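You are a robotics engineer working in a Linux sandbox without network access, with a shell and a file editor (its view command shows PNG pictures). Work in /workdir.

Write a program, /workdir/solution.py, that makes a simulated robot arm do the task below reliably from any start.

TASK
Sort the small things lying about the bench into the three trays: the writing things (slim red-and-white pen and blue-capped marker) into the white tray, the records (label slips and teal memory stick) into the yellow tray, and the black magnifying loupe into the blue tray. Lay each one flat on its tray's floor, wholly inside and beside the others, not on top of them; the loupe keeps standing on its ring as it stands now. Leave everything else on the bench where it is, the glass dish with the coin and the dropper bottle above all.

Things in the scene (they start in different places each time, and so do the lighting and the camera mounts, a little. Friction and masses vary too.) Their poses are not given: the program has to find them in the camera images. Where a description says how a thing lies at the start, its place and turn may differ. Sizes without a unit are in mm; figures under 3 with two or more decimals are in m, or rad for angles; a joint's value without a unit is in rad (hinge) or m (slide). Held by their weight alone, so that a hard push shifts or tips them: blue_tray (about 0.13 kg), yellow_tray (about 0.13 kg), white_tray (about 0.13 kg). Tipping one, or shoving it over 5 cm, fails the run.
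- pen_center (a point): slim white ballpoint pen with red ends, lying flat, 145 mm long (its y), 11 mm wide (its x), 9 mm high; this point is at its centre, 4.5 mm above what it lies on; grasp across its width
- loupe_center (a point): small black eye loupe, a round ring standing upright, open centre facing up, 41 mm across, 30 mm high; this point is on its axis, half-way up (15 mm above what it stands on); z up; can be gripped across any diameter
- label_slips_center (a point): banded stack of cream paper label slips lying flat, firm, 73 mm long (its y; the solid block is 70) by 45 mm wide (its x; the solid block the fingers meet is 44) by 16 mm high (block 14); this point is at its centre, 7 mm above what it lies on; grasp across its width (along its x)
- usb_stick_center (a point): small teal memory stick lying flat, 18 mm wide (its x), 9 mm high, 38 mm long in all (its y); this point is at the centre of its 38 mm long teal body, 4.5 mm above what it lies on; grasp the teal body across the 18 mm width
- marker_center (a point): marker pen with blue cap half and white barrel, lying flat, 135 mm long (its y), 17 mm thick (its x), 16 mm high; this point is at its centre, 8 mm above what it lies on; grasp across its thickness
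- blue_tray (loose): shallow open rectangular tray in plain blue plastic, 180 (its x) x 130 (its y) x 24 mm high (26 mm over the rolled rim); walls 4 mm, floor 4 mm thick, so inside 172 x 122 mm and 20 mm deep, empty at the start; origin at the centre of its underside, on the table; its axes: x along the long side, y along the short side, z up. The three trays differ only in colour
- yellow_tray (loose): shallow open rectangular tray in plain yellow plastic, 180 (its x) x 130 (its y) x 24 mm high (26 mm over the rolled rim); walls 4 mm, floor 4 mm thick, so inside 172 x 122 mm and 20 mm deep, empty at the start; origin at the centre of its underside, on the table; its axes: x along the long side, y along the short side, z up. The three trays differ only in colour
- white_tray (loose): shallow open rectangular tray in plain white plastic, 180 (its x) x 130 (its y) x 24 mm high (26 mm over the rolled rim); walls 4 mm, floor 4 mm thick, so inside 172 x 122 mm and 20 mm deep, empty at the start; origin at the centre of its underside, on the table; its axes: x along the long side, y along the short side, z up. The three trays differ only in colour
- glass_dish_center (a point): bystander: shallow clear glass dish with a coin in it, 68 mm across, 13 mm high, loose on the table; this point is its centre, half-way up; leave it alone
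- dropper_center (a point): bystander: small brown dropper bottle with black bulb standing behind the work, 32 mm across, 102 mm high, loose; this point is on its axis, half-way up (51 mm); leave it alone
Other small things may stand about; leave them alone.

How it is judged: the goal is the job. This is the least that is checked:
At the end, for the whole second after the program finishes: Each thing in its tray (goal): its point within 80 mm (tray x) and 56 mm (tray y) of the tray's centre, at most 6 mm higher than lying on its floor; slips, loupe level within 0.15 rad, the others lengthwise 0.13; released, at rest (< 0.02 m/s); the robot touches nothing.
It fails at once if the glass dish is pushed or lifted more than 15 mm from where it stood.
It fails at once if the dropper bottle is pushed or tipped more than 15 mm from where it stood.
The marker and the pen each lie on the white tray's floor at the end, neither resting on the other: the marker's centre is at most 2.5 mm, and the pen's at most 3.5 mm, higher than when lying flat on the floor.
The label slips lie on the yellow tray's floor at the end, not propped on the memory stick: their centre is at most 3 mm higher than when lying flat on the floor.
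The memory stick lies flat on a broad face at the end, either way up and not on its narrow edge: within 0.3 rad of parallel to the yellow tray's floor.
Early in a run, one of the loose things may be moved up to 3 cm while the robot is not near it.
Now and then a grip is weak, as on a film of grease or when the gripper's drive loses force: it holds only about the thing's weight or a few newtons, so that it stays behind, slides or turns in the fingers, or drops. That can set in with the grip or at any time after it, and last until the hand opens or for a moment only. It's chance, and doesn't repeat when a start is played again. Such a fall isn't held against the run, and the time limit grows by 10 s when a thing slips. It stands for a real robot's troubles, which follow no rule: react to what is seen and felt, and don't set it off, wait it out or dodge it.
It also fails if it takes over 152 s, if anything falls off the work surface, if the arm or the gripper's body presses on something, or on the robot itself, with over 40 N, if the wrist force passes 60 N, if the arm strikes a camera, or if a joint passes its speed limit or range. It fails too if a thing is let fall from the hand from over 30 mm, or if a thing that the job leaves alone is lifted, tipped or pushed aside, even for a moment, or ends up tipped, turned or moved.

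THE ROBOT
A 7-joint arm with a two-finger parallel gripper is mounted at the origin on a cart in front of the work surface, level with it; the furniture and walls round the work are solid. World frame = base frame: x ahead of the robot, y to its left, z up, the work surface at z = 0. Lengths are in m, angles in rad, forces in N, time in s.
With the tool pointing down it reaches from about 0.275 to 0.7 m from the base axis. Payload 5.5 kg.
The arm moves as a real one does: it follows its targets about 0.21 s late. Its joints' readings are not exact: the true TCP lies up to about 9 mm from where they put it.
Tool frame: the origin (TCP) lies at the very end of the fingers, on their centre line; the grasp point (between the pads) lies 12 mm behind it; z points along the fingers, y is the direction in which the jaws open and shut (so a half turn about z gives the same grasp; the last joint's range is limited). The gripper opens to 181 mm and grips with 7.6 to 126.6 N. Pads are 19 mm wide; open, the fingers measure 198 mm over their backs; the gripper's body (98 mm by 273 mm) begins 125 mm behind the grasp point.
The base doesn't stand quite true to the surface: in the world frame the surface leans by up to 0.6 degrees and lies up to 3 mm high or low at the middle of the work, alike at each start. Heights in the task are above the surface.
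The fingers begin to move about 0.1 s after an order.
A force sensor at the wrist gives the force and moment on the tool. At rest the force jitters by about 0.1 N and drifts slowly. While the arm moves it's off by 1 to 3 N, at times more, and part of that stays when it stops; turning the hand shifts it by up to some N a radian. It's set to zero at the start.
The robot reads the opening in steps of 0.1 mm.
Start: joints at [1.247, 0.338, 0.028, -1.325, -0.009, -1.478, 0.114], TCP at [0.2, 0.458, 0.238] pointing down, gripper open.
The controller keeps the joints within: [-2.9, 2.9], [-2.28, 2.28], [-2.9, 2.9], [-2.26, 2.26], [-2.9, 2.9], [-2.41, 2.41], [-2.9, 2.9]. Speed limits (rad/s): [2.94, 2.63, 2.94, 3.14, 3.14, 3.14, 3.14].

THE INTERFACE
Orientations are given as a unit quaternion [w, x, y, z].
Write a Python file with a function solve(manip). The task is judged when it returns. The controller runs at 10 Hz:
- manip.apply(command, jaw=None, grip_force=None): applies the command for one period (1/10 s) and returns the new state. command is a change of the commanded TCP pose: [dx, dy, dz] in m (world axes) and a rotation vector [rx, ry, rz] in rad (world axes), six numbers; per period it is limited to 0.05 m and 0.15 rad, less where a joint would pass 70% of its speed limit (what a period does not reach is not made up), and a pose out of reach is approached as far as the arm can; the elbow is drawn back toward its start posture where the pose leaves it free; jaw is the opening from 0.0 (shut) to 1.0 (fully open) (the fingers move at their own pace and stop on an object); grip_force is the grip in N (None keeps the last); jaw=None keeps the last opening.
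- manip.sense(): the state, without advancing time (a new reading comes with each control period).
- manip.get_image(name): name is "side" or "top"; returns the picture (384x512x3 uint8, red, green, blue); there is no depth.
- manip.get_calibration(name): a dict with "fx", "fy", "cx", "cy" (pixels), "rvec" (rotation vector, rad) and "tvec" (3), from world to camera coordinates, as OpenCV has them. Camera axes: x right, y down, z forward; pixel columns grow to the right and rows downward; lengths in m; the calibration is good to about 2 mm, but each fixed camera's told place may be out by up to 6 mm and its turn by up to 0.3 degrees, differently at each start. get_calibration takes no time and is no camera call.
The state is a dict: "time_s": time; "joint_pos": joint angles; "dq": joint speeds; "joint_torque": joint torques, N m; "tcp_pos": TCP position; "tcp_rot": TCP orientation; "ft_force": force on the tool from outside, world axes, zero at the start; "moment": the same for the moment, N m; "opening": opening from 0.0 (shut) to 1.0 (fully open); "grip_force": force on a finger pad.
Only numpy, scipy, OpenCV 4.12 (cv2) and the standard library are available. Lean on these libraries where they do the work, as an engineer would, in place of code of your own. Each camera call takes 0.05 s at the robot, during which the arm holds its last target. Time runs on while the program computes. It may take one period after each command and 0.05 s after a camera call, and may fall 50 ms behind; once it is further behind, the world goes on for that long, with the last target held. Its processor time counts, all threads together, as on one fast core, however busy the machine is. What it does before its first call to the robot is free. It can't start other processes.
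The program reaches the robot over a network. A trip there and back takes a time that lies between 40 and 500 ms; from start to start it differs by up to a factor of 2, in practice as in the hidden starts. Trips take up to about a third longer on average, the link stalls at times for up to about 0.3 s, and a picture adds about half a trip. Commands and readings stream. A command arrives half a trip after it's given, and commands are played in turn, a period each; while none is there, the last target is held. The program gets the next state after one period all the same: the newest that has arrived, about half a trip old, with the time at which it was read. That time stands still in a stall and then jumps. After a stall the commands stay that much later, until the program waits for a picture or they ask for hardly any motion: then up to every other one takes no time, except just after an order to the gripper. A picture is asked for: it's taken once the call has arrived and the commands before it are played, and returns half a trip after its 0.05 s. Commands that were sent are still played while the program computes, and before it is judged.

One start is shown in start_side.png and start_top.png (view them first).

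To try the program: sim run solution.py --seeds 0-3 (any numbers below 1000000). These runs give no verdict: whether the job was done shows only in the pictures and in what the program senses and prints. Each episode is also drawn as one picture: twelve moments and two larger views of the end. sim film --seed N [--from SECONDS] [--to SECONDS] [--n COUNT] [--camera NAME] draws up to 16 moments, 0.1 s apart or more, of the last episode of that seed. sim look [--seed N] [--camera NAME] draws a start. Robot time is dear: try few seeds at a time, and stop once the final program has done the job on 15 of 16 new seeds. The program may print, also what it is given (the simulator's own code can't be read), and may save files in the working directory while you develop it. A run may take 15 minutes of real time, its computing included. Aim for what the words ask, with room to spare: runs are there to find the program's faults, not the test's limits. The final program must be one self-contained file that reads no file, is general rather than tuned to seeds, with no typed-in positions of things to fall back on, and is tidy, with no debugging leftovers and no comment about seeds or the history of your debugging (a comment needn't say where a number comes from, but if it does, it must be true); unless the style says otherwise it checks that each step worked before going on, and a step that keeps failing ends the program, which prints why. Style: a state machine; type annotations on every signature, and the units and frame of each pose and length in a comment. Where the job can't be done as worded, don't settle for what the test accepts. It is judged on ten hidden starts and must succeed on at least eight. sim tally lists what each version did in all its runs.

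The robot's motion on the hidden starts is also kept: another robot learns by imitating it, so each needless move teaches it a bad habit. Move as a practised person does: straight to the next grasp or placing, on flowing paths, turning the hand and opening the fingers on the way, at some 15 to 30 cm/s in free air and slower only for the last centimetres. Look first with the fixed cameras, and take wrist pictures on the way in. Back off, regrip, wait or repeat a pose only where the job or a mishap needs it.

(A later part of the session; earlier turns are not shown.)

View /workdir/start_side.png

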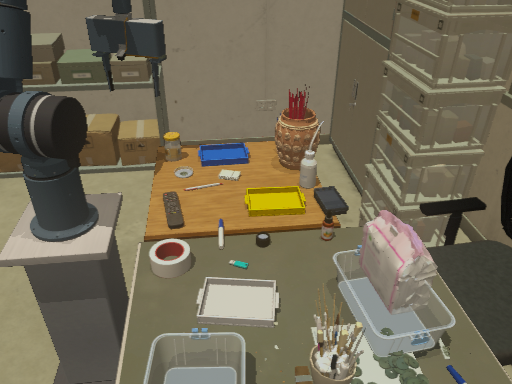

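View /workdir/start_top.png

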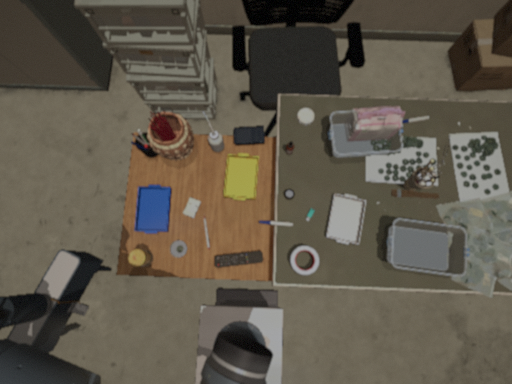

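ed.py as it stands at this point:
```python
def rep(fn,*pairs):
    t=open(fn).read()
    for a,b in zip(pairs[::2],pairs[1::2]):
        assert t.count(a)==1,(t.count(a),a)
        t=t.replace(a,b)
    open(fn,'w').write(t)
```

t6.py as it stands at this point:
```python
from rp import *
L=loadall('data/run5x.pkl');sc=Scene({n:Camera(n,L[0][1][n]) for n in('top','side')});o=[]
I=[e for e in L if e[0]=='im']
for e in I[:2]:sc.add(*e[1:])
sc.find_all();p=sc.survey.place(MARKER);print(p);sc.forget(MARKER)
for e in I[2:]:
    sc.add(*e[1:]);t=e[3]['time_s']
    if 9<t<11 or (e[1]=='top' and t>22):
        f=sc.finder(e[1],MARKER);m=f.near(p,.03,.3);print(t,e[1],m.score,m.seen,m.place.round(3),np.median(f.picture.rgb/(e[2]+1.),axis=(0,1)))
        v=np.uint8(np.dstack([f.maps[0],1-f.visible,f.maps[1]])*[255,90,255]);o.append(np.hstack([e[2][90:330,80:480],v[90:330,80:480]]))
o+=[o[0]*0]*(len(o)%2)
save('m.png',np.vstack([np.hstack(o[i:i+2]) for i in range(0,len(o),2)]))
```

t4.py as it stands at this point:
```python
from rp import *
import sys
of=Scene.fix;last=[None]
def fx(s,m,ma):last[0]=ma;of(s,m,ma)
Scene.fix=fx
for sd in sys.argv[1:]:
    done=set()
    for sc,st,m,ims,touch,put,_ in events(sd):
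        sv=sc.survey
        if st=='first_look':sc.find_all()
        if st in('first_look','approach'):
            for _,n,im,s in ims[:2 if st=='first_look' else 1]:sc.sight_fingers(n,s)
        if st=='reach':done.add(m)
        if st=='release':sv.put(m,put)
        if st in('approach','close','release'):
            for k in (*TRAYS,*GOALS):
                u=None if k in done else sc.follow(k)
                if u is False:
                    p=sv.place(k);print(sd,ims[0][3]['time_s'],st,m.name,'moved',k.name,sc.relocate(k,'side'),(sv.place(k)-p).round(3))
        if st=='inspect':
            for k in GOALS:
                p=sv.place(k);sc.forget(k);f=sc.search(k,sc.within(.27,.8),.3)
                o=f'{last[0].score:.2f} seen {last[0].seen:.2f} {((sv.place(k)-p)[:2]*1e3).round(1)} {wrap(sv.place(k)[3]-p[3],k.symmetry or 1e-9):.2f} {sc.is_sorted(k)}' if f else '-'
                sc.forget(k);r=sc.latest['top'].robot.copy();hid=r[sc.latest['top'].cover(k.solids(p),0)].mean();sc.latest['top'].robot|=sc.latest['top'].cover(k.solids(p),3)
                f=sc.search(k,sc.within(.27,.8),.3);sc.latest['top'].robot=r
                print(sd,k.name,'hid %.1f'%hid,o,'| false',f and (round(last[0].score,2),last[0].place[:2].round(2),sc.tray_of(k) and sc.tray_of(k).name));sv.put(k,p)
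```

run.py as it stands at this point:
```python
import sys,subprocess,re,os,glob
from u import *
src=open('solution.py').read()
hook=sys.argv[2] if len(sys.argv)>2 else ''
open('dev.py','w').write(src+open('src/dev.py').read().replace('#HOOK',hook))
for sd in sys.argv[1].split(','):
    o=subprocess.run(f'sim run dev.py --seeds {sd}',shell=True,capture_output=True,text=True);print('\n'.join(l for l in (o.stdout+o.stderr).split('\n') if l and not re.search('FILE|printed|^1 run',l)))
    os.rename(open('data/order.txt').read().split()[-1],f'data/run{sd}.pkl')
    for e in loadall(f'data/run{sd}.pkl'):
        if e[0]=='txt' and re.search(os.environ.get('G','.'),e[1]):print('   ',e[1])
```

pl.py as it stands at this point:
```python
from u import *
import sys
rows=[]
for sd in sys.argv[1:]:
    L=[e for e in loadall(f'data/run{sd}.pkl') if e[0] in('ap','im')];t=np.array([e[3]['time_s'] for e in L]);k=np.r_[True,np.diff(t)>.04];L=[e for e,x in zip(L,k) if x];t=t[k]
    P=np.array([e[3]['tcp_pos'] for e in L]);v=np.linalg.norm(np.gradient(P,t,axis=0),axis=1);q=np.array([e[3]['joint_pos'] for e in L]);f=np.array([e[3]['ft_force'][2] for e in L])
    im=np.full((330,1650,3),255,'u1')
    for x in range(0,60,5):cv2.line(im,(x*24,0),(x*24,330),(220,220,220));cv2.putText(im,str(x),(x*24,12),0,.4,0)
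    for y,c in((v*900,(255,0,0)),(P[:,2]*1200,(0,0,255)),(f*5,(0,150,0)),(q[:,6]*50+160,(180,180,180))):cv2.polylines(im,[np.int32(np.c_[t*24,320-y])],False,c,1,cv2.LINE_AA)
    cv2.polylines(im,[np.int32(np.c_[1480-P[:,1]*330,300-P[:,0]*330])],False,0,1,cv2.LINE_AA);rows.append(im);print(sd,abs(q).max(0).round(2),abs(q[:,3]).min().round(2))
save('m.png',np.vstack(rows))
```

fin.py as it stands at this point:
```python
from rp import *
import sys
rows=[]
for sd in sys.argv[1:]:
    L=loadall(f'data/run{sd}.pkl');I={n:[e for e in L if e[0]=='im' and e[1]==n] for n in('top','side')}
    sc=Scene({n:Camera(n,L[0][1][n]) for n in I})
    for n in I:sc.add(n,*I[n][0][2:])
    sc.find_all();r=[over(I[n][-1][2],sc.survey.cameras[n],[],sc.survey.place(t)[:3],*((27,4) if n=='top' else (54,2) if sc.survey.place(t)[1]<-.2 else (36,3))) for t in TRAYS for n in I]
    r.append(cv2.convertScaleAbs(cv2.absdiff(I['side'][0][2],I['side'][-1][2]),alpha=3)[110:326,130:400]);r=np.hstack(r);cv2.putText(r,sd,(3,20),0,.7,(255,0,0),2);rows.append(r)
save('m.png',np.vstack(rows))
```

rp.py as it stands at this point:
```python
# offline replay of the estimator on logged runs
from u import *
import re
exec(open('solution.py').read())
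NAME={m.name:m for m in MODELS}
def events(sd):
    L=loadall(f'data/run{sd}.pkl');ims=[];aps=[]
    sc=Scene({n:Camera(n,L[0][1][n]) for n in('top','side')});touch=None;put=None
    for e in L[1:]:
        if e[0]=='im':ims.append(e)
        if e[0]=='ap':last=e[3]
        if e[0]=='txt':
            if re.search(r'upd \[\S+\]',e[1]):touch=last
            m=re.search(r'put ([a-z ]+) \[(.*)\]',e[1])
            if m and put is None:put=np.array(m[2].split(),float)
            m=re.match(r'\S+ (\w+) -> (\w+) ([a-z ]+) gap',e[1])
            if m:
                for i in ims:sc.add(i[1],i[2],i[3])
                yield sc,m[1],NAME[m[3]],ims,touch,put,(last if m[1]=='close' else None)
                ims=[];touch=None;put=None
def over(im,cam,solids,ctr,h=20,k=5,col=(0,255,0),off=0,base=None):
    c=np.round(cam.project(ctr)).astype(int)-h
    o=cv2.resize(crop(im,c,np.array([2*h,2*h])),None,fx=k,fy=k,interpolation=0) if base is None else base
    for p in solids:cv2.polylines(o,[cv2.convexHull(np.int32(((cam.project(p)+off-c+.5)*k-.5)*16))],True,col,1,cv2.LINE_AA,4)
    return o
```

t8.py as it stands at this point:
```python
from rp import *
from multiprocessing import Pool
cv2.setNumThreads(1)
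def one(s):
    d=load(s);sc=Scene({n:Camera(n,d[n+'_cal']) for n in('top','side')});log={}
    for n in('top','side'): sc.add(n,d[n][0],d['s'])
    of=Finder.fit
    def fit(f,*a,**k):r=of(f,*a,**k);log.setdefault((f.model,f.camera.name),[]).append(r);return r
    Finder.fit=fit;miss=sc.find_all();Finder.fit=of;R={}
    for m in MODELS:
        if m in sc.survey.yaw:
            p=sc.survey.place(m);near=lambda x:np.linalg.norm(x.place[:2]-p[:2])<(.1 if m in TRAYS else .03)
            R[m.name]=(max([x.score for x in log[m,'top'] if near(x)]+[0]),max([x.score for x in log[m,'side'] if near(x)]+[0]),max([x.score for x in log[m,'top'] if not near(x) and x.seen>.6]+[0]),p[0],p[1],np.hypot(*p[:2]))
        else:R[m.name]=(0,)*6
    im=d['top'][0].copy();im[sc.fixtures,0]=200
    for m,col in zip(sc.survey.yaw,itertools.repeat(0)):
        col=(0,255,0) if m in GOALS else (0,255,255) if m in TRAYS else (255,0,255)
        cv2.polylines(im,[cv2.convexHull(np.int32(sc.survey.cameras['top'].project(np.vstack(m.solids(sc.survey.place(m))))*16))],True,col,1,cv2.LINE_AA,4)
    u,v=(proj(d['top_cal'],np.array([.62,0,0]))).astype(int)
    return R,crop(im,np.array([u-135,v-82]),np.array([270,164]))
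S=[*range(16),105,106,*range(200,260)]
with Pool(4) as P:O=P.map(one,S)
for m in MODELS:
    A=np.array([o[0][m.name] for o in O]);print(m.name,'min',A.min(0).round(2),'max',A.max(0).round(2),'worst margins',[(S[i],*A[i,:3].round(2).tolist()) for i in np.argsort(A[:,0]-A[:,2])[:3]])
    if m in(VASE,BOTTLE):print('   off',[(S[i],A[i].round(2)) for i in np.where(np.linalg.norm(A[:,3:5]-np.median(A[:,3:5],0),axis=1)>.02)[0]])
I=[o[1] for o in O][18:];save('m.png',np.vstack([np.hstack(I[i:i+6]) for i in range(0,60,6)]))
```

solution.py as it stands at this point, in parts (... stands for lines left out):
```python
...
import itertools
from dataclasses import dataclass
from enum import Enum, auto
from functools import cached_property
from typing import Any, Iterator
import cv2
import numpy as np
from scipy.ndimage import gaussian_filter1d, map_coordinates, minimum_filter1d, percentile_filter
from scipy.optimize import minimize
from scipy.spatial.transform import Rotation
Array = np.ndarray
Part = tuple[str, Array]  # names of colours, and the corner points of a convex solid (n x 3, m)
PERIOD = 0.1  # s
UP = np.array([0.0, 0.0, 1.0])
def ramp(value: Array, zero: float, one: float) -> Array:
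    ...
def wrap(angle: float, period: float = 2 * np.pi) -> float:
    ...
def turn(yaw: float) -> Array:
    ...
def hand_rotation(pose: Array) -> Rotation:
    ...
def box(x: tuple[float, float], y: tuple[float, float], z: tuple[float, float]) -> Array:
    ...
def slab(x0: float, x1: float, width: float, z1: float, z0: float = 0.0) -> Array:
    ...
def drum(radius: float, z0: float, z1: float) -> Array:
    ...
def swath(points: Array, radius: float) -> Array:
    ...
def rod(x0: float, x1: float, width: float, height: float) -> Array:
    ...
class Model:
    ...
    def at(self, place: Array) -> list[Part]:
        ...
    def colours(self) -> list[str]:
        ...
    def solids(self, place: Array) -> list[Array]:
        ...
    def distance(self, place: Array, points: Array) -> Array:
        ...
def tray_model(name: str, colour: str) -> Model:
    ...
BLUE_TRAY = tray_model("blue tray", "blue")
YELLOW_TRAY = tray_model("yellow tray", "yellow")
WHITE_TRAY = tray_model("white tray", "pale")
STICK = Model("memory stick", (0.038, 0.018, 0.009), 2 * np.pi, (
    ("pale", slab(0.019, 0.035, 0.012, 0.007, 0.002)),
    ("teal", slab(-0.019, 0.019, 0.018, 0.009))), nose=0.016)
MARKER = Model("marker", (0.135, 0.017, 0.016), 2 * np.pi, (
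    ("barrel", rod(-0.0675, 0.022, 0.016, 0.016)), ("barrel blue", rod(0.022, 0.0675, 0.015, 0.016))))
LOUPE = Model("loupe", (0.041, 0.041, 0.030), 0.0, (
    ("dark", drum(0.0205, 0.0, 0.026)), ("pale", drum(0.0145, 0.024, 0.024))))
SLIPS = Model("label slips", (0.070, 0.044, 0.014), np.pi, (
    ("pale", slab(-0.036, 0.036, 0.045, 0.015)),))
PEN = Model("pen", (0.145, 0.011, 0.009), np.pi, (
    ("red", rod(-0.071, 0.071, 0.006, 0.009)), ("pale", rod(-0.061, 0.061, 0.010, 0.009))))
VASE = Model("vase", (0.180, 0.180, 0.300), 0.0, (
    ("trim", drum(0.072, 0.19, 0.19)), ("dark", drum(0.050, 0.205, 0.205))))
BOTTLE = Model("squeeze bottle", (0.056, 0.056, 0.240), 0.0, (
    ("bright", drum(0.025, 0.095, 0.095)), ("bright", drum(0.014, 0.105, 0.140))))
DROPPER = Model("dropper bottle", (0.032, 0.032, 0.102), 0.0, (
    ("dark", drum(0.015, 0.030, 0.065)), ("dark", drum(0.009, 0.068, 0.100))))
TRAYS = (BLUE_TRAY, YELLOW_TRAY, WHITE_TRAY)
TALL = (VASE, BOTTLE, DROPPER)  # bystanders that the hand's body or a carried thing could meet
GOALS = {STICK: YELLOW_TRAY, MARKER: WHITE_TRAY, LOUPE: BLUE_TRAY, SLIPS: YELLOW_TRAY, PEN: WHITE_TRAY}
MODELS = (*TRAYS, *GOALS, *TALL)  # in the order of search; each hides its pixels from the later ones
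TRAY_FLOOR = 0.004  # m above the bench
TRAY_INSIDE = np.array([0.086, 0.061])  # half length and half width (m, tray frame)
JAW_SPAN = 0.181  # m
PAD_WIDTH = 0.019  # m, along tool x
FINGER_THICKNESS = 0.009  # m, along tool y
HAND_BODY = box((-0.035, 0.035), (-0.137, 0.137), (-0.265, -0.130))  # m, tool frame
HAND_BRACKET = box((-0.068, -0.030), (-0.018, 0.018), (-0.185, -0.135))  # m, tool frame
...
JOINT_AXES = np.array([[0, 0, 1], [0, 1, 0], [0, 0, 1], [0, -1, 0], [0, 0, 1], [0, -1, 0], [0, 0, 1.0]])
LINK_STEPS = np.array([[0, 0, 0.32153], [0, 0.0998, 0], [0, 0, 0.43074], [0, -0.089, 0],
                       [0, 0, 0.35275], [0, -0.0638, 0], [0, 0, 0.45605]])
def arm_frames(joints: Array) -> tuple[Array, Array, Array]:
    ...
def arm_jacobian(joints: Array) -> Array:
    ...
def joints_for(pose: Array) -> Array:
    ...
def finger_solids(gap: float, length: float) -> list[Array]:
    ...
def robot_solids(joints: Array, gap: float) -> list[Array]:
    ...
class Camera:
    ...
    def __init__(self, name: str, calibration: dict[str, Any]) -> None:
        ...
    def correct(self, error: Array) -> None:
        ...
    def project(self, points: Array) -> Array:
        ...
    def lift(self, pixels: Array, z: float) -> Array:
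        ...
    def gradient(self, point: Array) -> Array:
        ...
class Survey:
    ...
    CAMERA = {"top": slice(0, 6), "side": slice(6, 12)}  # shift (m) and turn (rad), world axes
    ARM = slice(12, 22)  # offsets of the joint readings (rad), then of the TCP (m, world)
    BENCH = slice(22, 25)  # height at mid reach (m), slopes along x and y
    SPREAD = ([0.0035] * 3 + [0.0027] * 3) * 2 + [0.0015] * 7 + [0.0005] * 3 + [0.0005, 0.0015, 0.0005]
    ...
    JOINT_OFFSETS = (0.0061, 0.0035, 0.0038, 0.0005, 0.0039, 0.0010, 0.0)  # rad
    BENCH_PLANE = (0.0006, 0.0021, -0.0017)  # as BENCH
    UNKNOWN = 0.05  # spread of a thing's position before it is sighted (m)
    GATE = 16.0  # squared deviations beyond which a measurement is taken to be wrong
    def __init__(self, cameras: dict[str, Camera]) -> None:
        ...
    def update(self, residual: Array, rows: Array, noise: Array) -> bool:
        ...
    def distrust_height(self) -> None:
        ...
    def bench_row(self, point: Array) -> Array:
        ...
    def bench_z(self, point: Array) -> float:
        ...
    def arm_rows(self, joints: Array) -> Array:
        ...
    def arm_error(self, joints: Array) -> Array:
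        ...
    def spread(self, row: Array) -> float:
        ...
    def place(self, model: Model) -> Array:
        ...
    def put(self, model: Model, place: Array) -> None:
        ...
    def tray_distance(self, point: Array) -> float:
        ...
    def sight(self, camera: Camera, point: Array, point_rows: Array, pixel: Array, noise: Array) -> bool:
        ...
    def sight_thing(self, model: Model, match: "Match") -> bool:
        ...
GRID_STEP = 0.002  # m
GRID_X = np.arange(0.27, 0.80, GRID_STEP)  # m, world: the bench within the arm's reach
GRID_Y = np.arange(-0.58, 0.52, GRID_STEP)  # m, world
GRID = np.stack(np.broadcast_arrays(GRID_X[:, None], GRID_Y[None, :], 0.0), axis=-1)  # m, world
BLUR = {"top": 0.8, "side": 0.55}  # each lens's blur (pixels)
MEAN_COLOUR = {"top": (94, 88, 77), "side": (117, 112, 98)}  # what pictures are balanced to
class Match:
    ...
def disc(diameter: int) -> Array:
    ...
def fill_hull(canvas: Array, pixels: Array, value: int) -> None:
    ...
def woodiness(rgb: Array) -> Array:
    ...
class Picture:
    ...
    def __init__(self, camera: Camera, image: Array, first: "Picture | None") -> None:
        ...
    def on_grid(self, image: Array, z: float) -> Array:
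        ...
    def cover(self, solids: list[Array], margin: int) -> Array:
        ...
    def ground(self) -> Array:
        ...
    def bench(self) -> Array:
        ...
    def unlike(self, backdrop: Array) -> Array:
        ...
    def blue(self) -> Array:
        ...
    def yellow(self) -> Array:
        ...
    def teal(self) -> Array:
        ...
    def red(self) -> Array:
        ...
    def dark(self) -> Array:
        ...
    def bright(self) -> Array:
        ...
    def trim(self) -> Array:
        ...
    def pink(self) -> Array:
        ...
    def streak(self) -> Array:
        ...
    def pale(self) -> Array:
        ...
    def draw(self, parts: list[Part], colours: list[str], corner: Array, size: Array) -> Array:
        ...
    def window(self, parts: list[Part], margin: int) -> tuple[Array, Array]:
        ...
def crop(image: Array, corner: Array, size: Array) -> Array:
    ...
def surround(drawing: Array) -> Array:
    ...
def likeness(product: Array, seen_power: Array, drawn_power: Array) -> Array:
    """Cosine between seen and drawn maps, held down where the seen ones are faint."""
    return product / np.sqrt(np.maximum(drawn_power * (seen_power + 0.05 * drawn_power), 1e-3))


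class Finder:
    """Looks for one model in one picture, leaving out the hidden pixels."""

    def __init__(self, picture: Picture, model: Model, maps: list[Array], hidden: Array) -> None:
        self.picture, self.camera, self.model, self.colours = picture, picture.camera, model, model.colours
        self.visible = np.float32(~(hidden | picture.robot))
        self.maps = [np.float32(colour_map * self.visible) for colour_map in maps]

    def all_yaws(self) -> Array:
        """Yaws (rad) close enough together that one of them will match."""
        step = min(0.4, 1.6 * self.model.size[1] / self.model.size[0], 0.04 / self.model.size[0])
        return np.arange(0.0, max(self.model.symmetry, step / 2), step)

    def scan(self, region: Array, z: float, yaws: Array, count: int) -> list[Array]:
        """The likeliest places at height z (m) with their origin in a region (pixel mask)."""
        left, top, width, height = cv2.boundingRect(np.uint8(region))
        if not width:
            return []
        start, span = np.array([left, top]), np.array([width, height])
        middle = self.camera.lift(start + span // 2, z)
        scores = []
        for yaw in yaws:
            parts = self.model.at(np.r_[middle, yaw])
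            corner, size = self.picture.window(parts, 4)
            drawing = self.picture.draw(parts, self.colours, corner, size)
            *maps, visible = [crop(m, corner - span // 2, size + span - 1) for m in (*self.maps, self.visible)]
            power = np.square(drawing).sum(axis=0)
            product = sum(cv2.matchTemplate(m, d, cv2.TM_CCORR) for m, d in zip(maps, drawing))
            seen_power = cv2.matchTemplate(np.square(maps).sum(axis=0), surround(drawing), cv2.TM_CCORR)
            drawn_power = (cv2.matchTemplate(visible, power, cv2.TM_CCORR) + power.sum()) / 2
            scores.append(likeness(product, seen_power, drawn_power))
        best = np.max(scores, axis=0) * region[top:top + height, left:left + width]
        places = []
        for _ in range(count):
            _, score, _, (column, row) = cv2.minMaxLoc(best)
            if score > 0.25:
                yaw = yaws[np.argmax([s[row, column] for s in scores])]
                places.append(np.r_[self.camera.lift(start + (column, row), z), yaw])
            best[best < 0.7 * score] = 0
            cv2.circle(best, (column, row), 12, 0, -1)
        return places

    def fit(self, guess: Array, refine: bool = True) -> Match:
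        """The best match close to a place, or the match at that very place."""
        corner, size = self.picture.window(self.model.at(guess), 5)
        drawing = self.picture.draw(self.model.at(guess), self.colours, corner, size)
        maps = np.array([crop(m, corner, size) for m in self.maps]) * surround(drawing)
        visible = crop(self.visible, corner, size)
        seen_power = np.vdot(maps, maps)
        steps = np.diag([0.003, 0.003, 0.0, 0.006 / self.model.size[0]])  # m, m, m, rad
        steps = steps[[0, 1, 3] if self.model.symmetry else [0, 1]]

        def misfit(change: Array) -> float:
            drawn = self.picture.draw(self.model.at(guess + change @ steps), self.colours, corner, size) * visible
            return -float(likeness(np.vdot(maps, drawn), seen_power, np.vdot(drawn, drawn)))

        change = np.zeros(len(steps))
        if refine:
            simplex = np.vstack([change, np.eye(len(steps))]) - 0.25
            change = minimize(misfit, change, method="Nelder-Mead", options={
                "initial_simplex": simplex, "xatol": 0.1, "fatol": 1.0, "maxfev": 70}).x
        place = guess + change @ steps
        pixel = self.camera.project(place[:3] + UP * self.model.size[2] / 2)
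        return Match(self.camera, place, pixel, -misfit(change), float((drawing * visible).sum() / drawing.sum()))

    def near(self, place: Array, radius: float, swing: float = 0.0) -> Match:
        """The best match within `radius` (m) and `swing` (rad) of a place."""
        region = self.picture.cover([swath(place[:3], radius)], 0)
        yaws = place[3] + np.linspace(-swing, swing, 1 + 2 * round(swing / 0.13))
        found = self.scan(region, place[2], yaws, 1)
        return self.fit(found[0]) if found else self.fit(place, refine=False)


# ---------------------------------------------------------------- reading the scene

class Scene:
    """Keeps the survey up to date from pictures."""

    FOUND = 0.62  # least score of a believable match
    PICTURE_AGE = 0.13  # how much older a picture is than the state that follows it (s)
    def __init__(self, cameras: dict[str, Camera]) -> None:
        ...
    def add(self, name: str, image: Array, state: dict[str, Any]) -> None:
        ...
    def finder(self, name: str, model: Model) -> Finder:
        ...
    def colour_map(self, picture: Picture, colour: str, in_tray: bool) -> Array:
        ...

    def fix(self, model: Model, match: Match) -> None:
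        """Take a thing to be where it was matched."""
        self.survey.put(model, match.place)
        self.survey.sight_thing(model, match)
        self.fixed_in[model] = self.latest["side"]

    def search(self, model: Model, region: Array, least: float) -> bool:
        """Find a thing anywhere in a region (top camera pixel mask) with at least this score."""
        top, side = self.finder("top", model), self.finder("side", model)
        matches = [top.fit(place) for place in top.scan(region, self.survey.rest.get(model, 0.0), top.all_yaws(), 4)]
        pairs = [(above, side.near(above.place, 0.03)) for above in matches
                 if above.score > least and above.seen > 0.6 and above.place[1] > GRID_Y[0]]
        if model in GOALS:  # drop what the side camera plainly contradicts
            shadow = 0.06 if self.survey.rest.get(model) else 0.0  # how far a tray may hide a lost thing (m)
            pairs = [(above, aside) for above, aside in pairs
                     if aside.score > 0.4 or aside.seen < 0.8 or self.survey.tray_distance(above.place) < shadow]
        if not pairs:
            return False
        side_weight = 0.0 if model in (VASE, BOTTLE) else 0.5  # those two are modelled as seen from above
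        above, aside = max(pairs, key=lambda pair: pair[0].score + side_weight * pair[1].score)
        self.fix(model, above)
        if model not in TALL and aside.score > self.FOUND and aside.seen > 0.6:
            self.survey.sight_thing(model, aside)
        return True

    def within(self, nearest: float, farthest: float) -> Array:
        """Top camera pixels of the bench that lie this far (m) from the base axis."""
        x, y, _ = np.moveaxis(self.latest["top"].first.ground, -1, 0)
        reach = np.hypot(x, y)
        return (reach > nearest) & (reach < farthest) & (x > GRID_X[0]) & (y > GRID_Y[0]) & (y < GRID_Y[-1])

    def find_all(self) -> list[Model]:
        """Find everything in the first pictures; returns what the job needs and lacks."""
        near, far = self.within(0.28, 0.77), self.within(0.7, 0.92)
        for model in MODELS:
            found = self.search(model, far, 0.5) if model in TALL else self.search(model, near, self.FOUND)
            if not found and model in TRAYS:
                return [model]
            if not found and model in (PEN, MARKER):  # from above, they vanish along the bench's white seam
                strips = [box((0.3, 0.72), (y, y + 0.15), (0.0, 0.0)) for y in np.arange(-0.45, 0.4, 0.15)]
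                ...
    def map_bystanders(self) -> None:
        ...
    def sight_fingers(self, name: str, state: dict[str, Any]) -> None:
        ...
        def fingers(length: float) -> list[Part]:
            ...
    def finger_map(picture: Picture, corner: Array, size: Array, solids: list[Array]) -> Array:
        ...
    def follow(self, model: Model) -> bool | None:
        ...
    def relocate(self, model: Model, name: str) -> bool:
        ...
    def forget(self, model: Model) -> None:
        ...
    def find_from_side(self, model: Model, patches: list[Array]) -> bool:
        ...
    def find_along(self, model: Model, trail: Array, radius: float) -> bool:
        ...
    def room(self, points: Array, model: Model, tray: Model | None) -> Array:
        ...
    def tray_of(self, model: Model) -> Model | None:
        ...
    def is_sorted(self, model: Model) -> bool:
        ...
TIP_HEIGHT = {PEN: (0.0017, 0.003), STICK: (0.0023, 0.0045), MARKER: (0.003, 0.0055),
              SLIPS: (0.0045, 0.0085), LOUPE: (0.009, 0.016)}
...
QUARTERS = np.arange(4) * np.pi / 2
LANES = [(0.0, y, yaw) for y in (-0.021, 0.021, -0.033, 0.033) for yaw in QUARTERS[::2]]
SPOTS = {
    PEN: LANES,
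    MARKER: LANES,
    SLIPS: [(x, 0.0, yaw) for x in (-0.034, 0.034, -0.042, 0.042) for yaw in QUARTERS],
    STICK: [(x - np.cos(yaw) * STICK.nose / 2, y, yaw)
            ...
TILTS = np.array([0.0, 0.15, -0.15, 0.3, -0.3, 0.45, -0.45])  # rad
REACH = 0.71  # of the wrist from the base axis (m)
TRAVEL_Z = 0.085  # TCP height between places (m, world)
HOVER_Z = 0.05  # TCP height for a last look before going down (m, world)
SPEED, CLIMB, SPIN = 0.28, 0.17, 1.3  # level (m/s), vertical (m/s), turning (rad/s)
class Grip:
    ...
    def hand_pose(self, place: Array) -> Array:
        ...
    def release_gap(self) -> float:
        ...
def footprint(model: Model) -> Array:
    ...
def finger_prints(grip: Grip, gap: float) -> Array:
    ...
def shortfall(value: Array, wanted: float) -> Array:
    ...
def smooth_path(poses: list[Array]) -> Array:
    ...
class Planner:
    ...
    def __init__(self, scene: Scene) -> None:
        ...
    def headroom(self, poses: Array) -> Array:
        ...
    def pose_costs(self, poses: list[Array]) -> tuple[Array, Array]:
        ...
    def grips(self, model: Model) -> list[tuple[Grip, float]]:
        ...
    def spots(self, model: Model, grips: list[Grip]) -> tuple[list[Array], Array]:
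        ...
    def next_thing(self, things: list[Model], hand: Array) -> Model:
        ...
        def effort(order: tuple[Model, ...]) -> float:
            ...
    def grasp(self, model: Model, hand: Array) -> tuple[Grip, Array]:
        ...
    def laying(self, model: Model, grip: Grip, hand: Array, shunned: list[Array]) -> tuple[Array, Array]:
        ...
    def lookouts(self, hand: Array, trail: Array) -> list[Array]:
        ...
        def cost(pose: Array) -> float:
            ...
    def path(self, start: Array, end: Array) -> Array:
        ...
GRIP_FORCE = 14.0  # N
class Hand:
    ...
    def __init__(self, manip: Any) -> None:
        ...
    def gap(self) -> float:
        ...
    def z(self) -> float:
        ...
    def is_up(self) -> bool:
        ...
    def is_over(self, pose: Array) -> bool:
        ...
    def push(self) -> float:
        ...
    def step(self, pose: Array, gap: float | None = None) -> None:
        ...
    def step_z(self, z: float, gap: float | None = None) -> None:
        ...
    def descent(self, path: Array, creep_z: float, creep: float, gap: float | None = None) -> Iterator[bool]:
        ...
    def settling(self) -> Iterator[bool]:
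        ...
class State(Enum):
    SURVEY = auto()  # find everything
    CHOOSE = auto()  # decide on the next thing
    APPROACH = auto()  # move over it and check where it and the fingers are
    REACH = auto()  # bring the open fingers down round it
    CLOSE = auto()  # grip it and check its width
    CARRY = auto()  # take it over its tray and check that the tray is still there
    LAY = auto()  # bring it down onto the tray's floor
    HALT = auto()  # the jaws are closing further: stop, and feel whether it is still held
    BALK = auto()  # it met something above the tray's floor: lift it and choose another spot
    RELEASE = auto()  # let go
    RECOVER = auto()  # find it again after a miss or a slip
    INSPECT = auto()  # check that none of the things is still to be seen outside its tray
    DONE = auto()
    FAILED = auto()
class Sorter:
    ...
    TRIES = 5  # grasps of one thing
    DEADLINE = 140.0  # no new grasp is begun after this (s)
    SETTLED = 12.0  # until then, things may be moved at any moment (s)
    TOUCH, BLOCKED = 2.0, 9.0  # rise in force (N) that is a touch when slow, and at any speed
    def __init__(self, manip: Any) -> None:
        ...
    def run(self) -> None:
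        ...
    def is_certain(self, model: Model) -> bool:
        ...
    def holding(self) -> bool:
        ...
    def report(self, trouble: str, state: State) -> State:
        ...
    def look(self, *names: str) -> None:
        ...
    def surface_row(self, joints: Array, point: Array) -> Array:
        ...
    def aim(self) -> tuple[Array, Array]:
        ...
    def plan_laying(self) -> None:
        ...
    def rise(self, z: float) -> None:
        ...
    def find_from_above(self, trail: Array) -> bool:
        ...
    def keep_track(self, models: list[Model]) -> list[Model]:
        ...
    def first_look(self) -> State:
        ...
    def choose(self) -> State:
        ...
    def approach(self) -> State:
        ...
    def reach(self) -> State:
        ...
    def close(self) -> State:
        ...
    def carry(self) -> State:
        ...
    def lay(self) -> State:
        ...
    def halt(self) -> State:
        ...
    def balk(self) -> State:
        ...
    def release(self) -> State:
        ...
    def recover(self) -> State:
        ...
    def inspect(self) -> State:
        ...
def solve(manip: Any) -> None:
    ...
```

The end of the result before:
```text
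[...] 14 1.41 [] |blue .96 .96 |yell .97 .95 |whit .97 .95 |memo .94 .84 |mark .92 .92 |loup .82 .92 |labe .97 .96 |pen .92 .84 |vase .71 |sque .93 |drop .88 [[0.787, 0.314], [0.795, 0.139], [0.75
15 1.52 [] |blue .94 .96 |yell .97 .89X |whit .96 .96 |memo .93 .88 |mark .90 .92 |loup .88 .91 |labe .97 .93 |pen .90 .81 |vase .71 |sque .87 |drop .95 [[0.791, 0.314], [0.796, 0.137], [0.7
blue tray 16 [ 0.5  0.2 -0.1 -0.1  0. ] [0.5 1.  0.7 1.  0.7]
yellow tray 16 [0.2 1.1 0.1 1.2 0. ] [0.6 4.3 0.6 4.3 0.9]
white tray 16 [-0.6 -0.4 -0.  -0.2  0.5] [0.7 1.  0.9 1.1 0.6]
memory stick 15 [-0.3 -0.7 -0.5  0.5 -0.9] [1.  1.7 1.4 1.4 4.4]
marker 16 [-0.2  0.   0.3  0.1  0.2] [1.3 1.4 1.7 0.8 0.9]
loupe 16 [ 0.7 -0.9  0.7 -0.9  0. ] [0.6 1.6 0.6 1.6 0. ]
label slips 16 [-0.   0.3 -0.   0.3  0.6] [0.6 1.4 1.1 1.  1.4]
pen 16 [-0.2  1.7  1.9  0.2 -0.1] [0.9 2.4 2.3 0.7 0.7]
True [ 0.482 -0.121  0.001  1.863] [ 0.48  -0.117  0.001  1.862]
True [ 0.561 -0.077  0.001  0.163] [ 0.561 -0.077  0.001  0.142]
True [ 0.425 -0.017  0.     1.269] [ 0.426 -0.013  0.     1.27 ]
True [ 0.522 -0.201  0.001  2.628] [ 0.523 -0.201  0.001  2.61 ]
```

```bash
cd /workdir; python3 - <<'E'
from ed import rep
t=open('solution.py').read();i=t.index('    def search(');j=t.index('    def within(')
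t=t[:i]+'''    def search(self, model: Model, region: Array, least: float) -> bool:
        """Find a thing anywhere in a region (top camera pixel mask) with at least this score."""
        top, side = self.finder("top", model), self.finder("side", model)
        rest, finds = self.survey.rest.get(model, 0.0), []
        for place in top.scan(region, rest, top.all_yaws(), 4):
            above = top.fit(place)
            in_range = above.place[1] > GRID_Y[0] and np.linalg.norm(above.place[:2]) < self.SWEEP
            if above.score < least or above.seen < 0.6 or not in_range:
                continue
            aside = side.near(above.place, 0.03)
            by_a_wall = rest > 0 and self.survey.tray_distance(above.place) < 0.06
            if model in GOALS and aside.score < 0.4 and aside.seen > 0.8 and not by_a_wall:
                continue  # the side camera plainly contradicts it
            merit = above.score
            if model not in (VASE, BOTTLE):  # those two are modelled only as seen from above
                merit += 0.5 * aside.score
            if model in LOOKALIKES:
                merit -= 0.5 * self.finder("top", LOOKALIKES[model]).fit(above.place).score
            finds.append((merit, above, aside))
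        if not finds:
            return False
        _, above, aside = max(finds, key=lambda find: find[0])
        self.fix(model, above)
        # A tray that is partly behind a clear bin matches well enough, but in the wrong place.
        if model not in TALL and aside.score > (0.93 if model in TRAYS else self.FOUND) and aside.seen > 0.6:
            self.survey.sight_thing(model, aside)
        return True

'''+t[j:]
open('solution.py','w').write(t)
rep('solution.py','''    PICTURE_AGE =''','''    SWEEP = 0.89  # no part of the hand gets farther from the base axis (m)
    PICTURE_AGE =''','''
TRAYS = (''','''DISH = Model("glass dish", (0.068, 0.068, 0.013), 0.0, (("pale", drum(0.034, 0.0, 0.013)),))

LOOKALIKES = {SLIPS: DISH, MARKER: PEN}
TRAYS = (''')
t=open('rp.py').read().replace("exec(open('solution.py').read())","MER={}\nexec(open('solution.py').read().replace('        if not finds:','        MER[model]=sorted([0,0]+[f[0] for f in finds])\\n        if not finds:'))");open('rp.py','w').write(t)
rep('t8.py','np.hypot(*p[:2]))','np.hypot(*p[:2]),MER[m][-1]-MER[m][-2])','(0,)*6','(0,)*7')
E
OMP_NUM_THREADS=1 python3 t8.py | cut -c1-130; python3 t6.py >/dev/null; python3 t4.py 2 11 | grep hid
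```

```bash
cd /workdir; G='upd \[\S+\]|!!!|GONE|lay ' python3 run.py 105,203; python3 pl.py 105 203; cp m.png m2.png; python3 fin.py 105 203; python3 -c "
import cv2,numpy as np
a,b=cv2.imread('m.png'),cv2.imread('m2.png');cv2.imwrite('m.png',np.vstack([a,b[:,:a.shape[1]]]))"
```

View /workdir/m.png

```text
blue tray min [ 0.93  0.81  0.    0.38 -0.46  0.55  0.03] max [0.97 0.97 0.   0.68 0.4  0.72 0.09] worst margins [(243, 0.93, 0.95
yellow tray min [ 0.95  0.86  0.    0.38 -0.48  0.53  0.04] max [0.97 0.97 0.   0.68 0.42 0.72 0.09] worst margins [(229, 0.95, 0.
white tray min [ 0.92  0.8   0.    0.38 -0.48  0.55  0.02] max [0.97 0.97 0.   0.67 0.42 0.72 0.09] worst margins [(231, 0.92, 0.9
memory stick min [ 0.77  0.77  0.    0.41 -0.32  0.44  1.15] max [0.95 0.94 0.   0.69 0.27 0.72 1.41] worst margins [(222, 0.77, 0
marker min [ 0.73  0.71  0.    0.39 -0.21  0.42  0.02] max [0.94 0.93 0.85 0.58 0.18 0.62 0.89] worst margins [(219, 0.73, 0.71, 0
loupe min [ 0.71  0.73  0.    0.42 -0.34  0.45  1.1 ] max [0.89 0.96 0.59 0.69 0.26 0.72 1.35] worst margins [(215, 0.71, 0.79, 0.
label slips min [ 0.94  0.87  0.79  0.43 -0.33  0.47  0.13] max [0.97 0.97 0.91 0.71 0.27 0.72 0.23] worst margins [(2, 0.96, 0.93
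pen min [ 0.74  0.78  0.72  0.4  -0.28  0.42  0.03] max [0.97 0.94 0.85 0.64 0.24 0.67 1.43] worst margins [(203, 0.74, 0.85, 0.77
vase min [0.64 0.   0.   0.78 0.3  0.84 0.04] max [0.74 0.68 0.67 0.8  0.32 0.86 0.73] worst margins [(210, 0.71, 0.0, 0.67), (11,
   off []
squeeze bottle min [0.72 0.   0.   0.79 0.13 0.8  0.72] max [0.94 0.   0.9  0.81 0.14 0.82 0.94] worst margins [(257, 0.72, 0.0, 0
   off []
dropper bottle min [ 0.76  0.    0.71  0.62 -0.56  0.74  0.02] max [ 0.97  0.81  0.89  0.81 -0.15  0.84  0.32] worst margins [(258
2 memory stick hid 0.0 0.60 seen 0.89 [-4.8 -1.3] -0.11 True | false False
2 marker hid 0.0 0.73 seen 1.00 [ 7.1 -3.4] -0.03 True | false (0.75, array([ 0.48, -0.46]), 'white tray')
2 loupe hid 0.5 - | false (0.52, array([0.63, 0.09]), None)
2 label slips hid 0.0 0.95 seen 0.97 [-1.5 -3.9] 0.04 True | false False
2 pen hid 0.0 0.89 seen 1.00 [ 3.1 -6.9] 0.01 True | false False
11 memory stick hid 0.0 0.71 seen 1.00 [-1.3 -2.3] -0.03 True | false False
11 marker hid 0.0 0.77 seen 1.00 [-3.  -7.1] -0.07 True | false False
11 loupe hid 0.3 0.78 seen 0.61 [-0.5  1.7] 0.00 True | false (0.49, array([0.39, 0.24]), None)
11 label slips hid 0.0 0.96 seen 1.00 [ 1.7 -1.6] 0.01 True | false False
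11 pen hid 0.0 0.89 seen 1.00 [ 0.4 -4.5] 0.01 True | false (0.68, array([ 0.71, -0.01]), 'white tray')
```

```text
seed 105: ran (50.06 s, 1.91 s of it while the program computed)
  peaks (forces smoothed over 0.04 s; joint_speed as a share of its limit): {'wrist_N': 28.87, 'joint_speed': 0.46}
    All five things are in their trays.
seed 105 drawn, picture: /workdir/pics/film_107_105.png
    10.6 lay -> RELEASE loupe gap 39.9 z 15.3 
    16.2   upd [0.5] True 0.0003
    19.9 lay -> RELEASE marker gap 15.1 z 10.8 
    29.1   upd [-0.07] True 0.0012
    29.1 lay -> RELEASE memory stick gap 17.8 z 10.0 
    38.0   upd [-0.] True 0.0012
    38.0 lay -> RELEASE label slips gap 44.9 z 12.5 
    46.3 lay -> RELEASE pen gap 8.4 z 10.0 
seed 203: ran (46.83 s, 1.49 s of it while the program computed)
  peaks (forces smoothed over 0.04 s; joint_speed as a share of its limit): {'wrist_N': 29.72, 'joint_speed': 0.47}
    All five things are in their trays.
seed 203 drawn, picture: /workdir/pics/film_108_203.png
    7.1   upd [0.3] True 0.0003
    11.6   upd [-0.11] True 0.0012
    11.6 lay -> RELEASE marker gap 15.1 z 10.6 
    20.2 lay -> RELEASE memory stick gap 37.8 z 10.5 
    27.2 lay -> RELEASE label slips gap 44.9 z 11.3 
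    34.6   upd [-0.32] True 0.0012
    34.6 lay -> RELEASE loupe gap 39.8 z 17.4 
    42.9   upd [-0.13] True 0.0012
    42.9 lay -> RELEASE pen gap 9.0 z 8.1 
105 [1.25 0.93 0.35 1.71 0.27 1.48 1.24] 0.91
203 [1.25 0.88 0.28 2.04 0.18 1.48 1.15] 1.01
```

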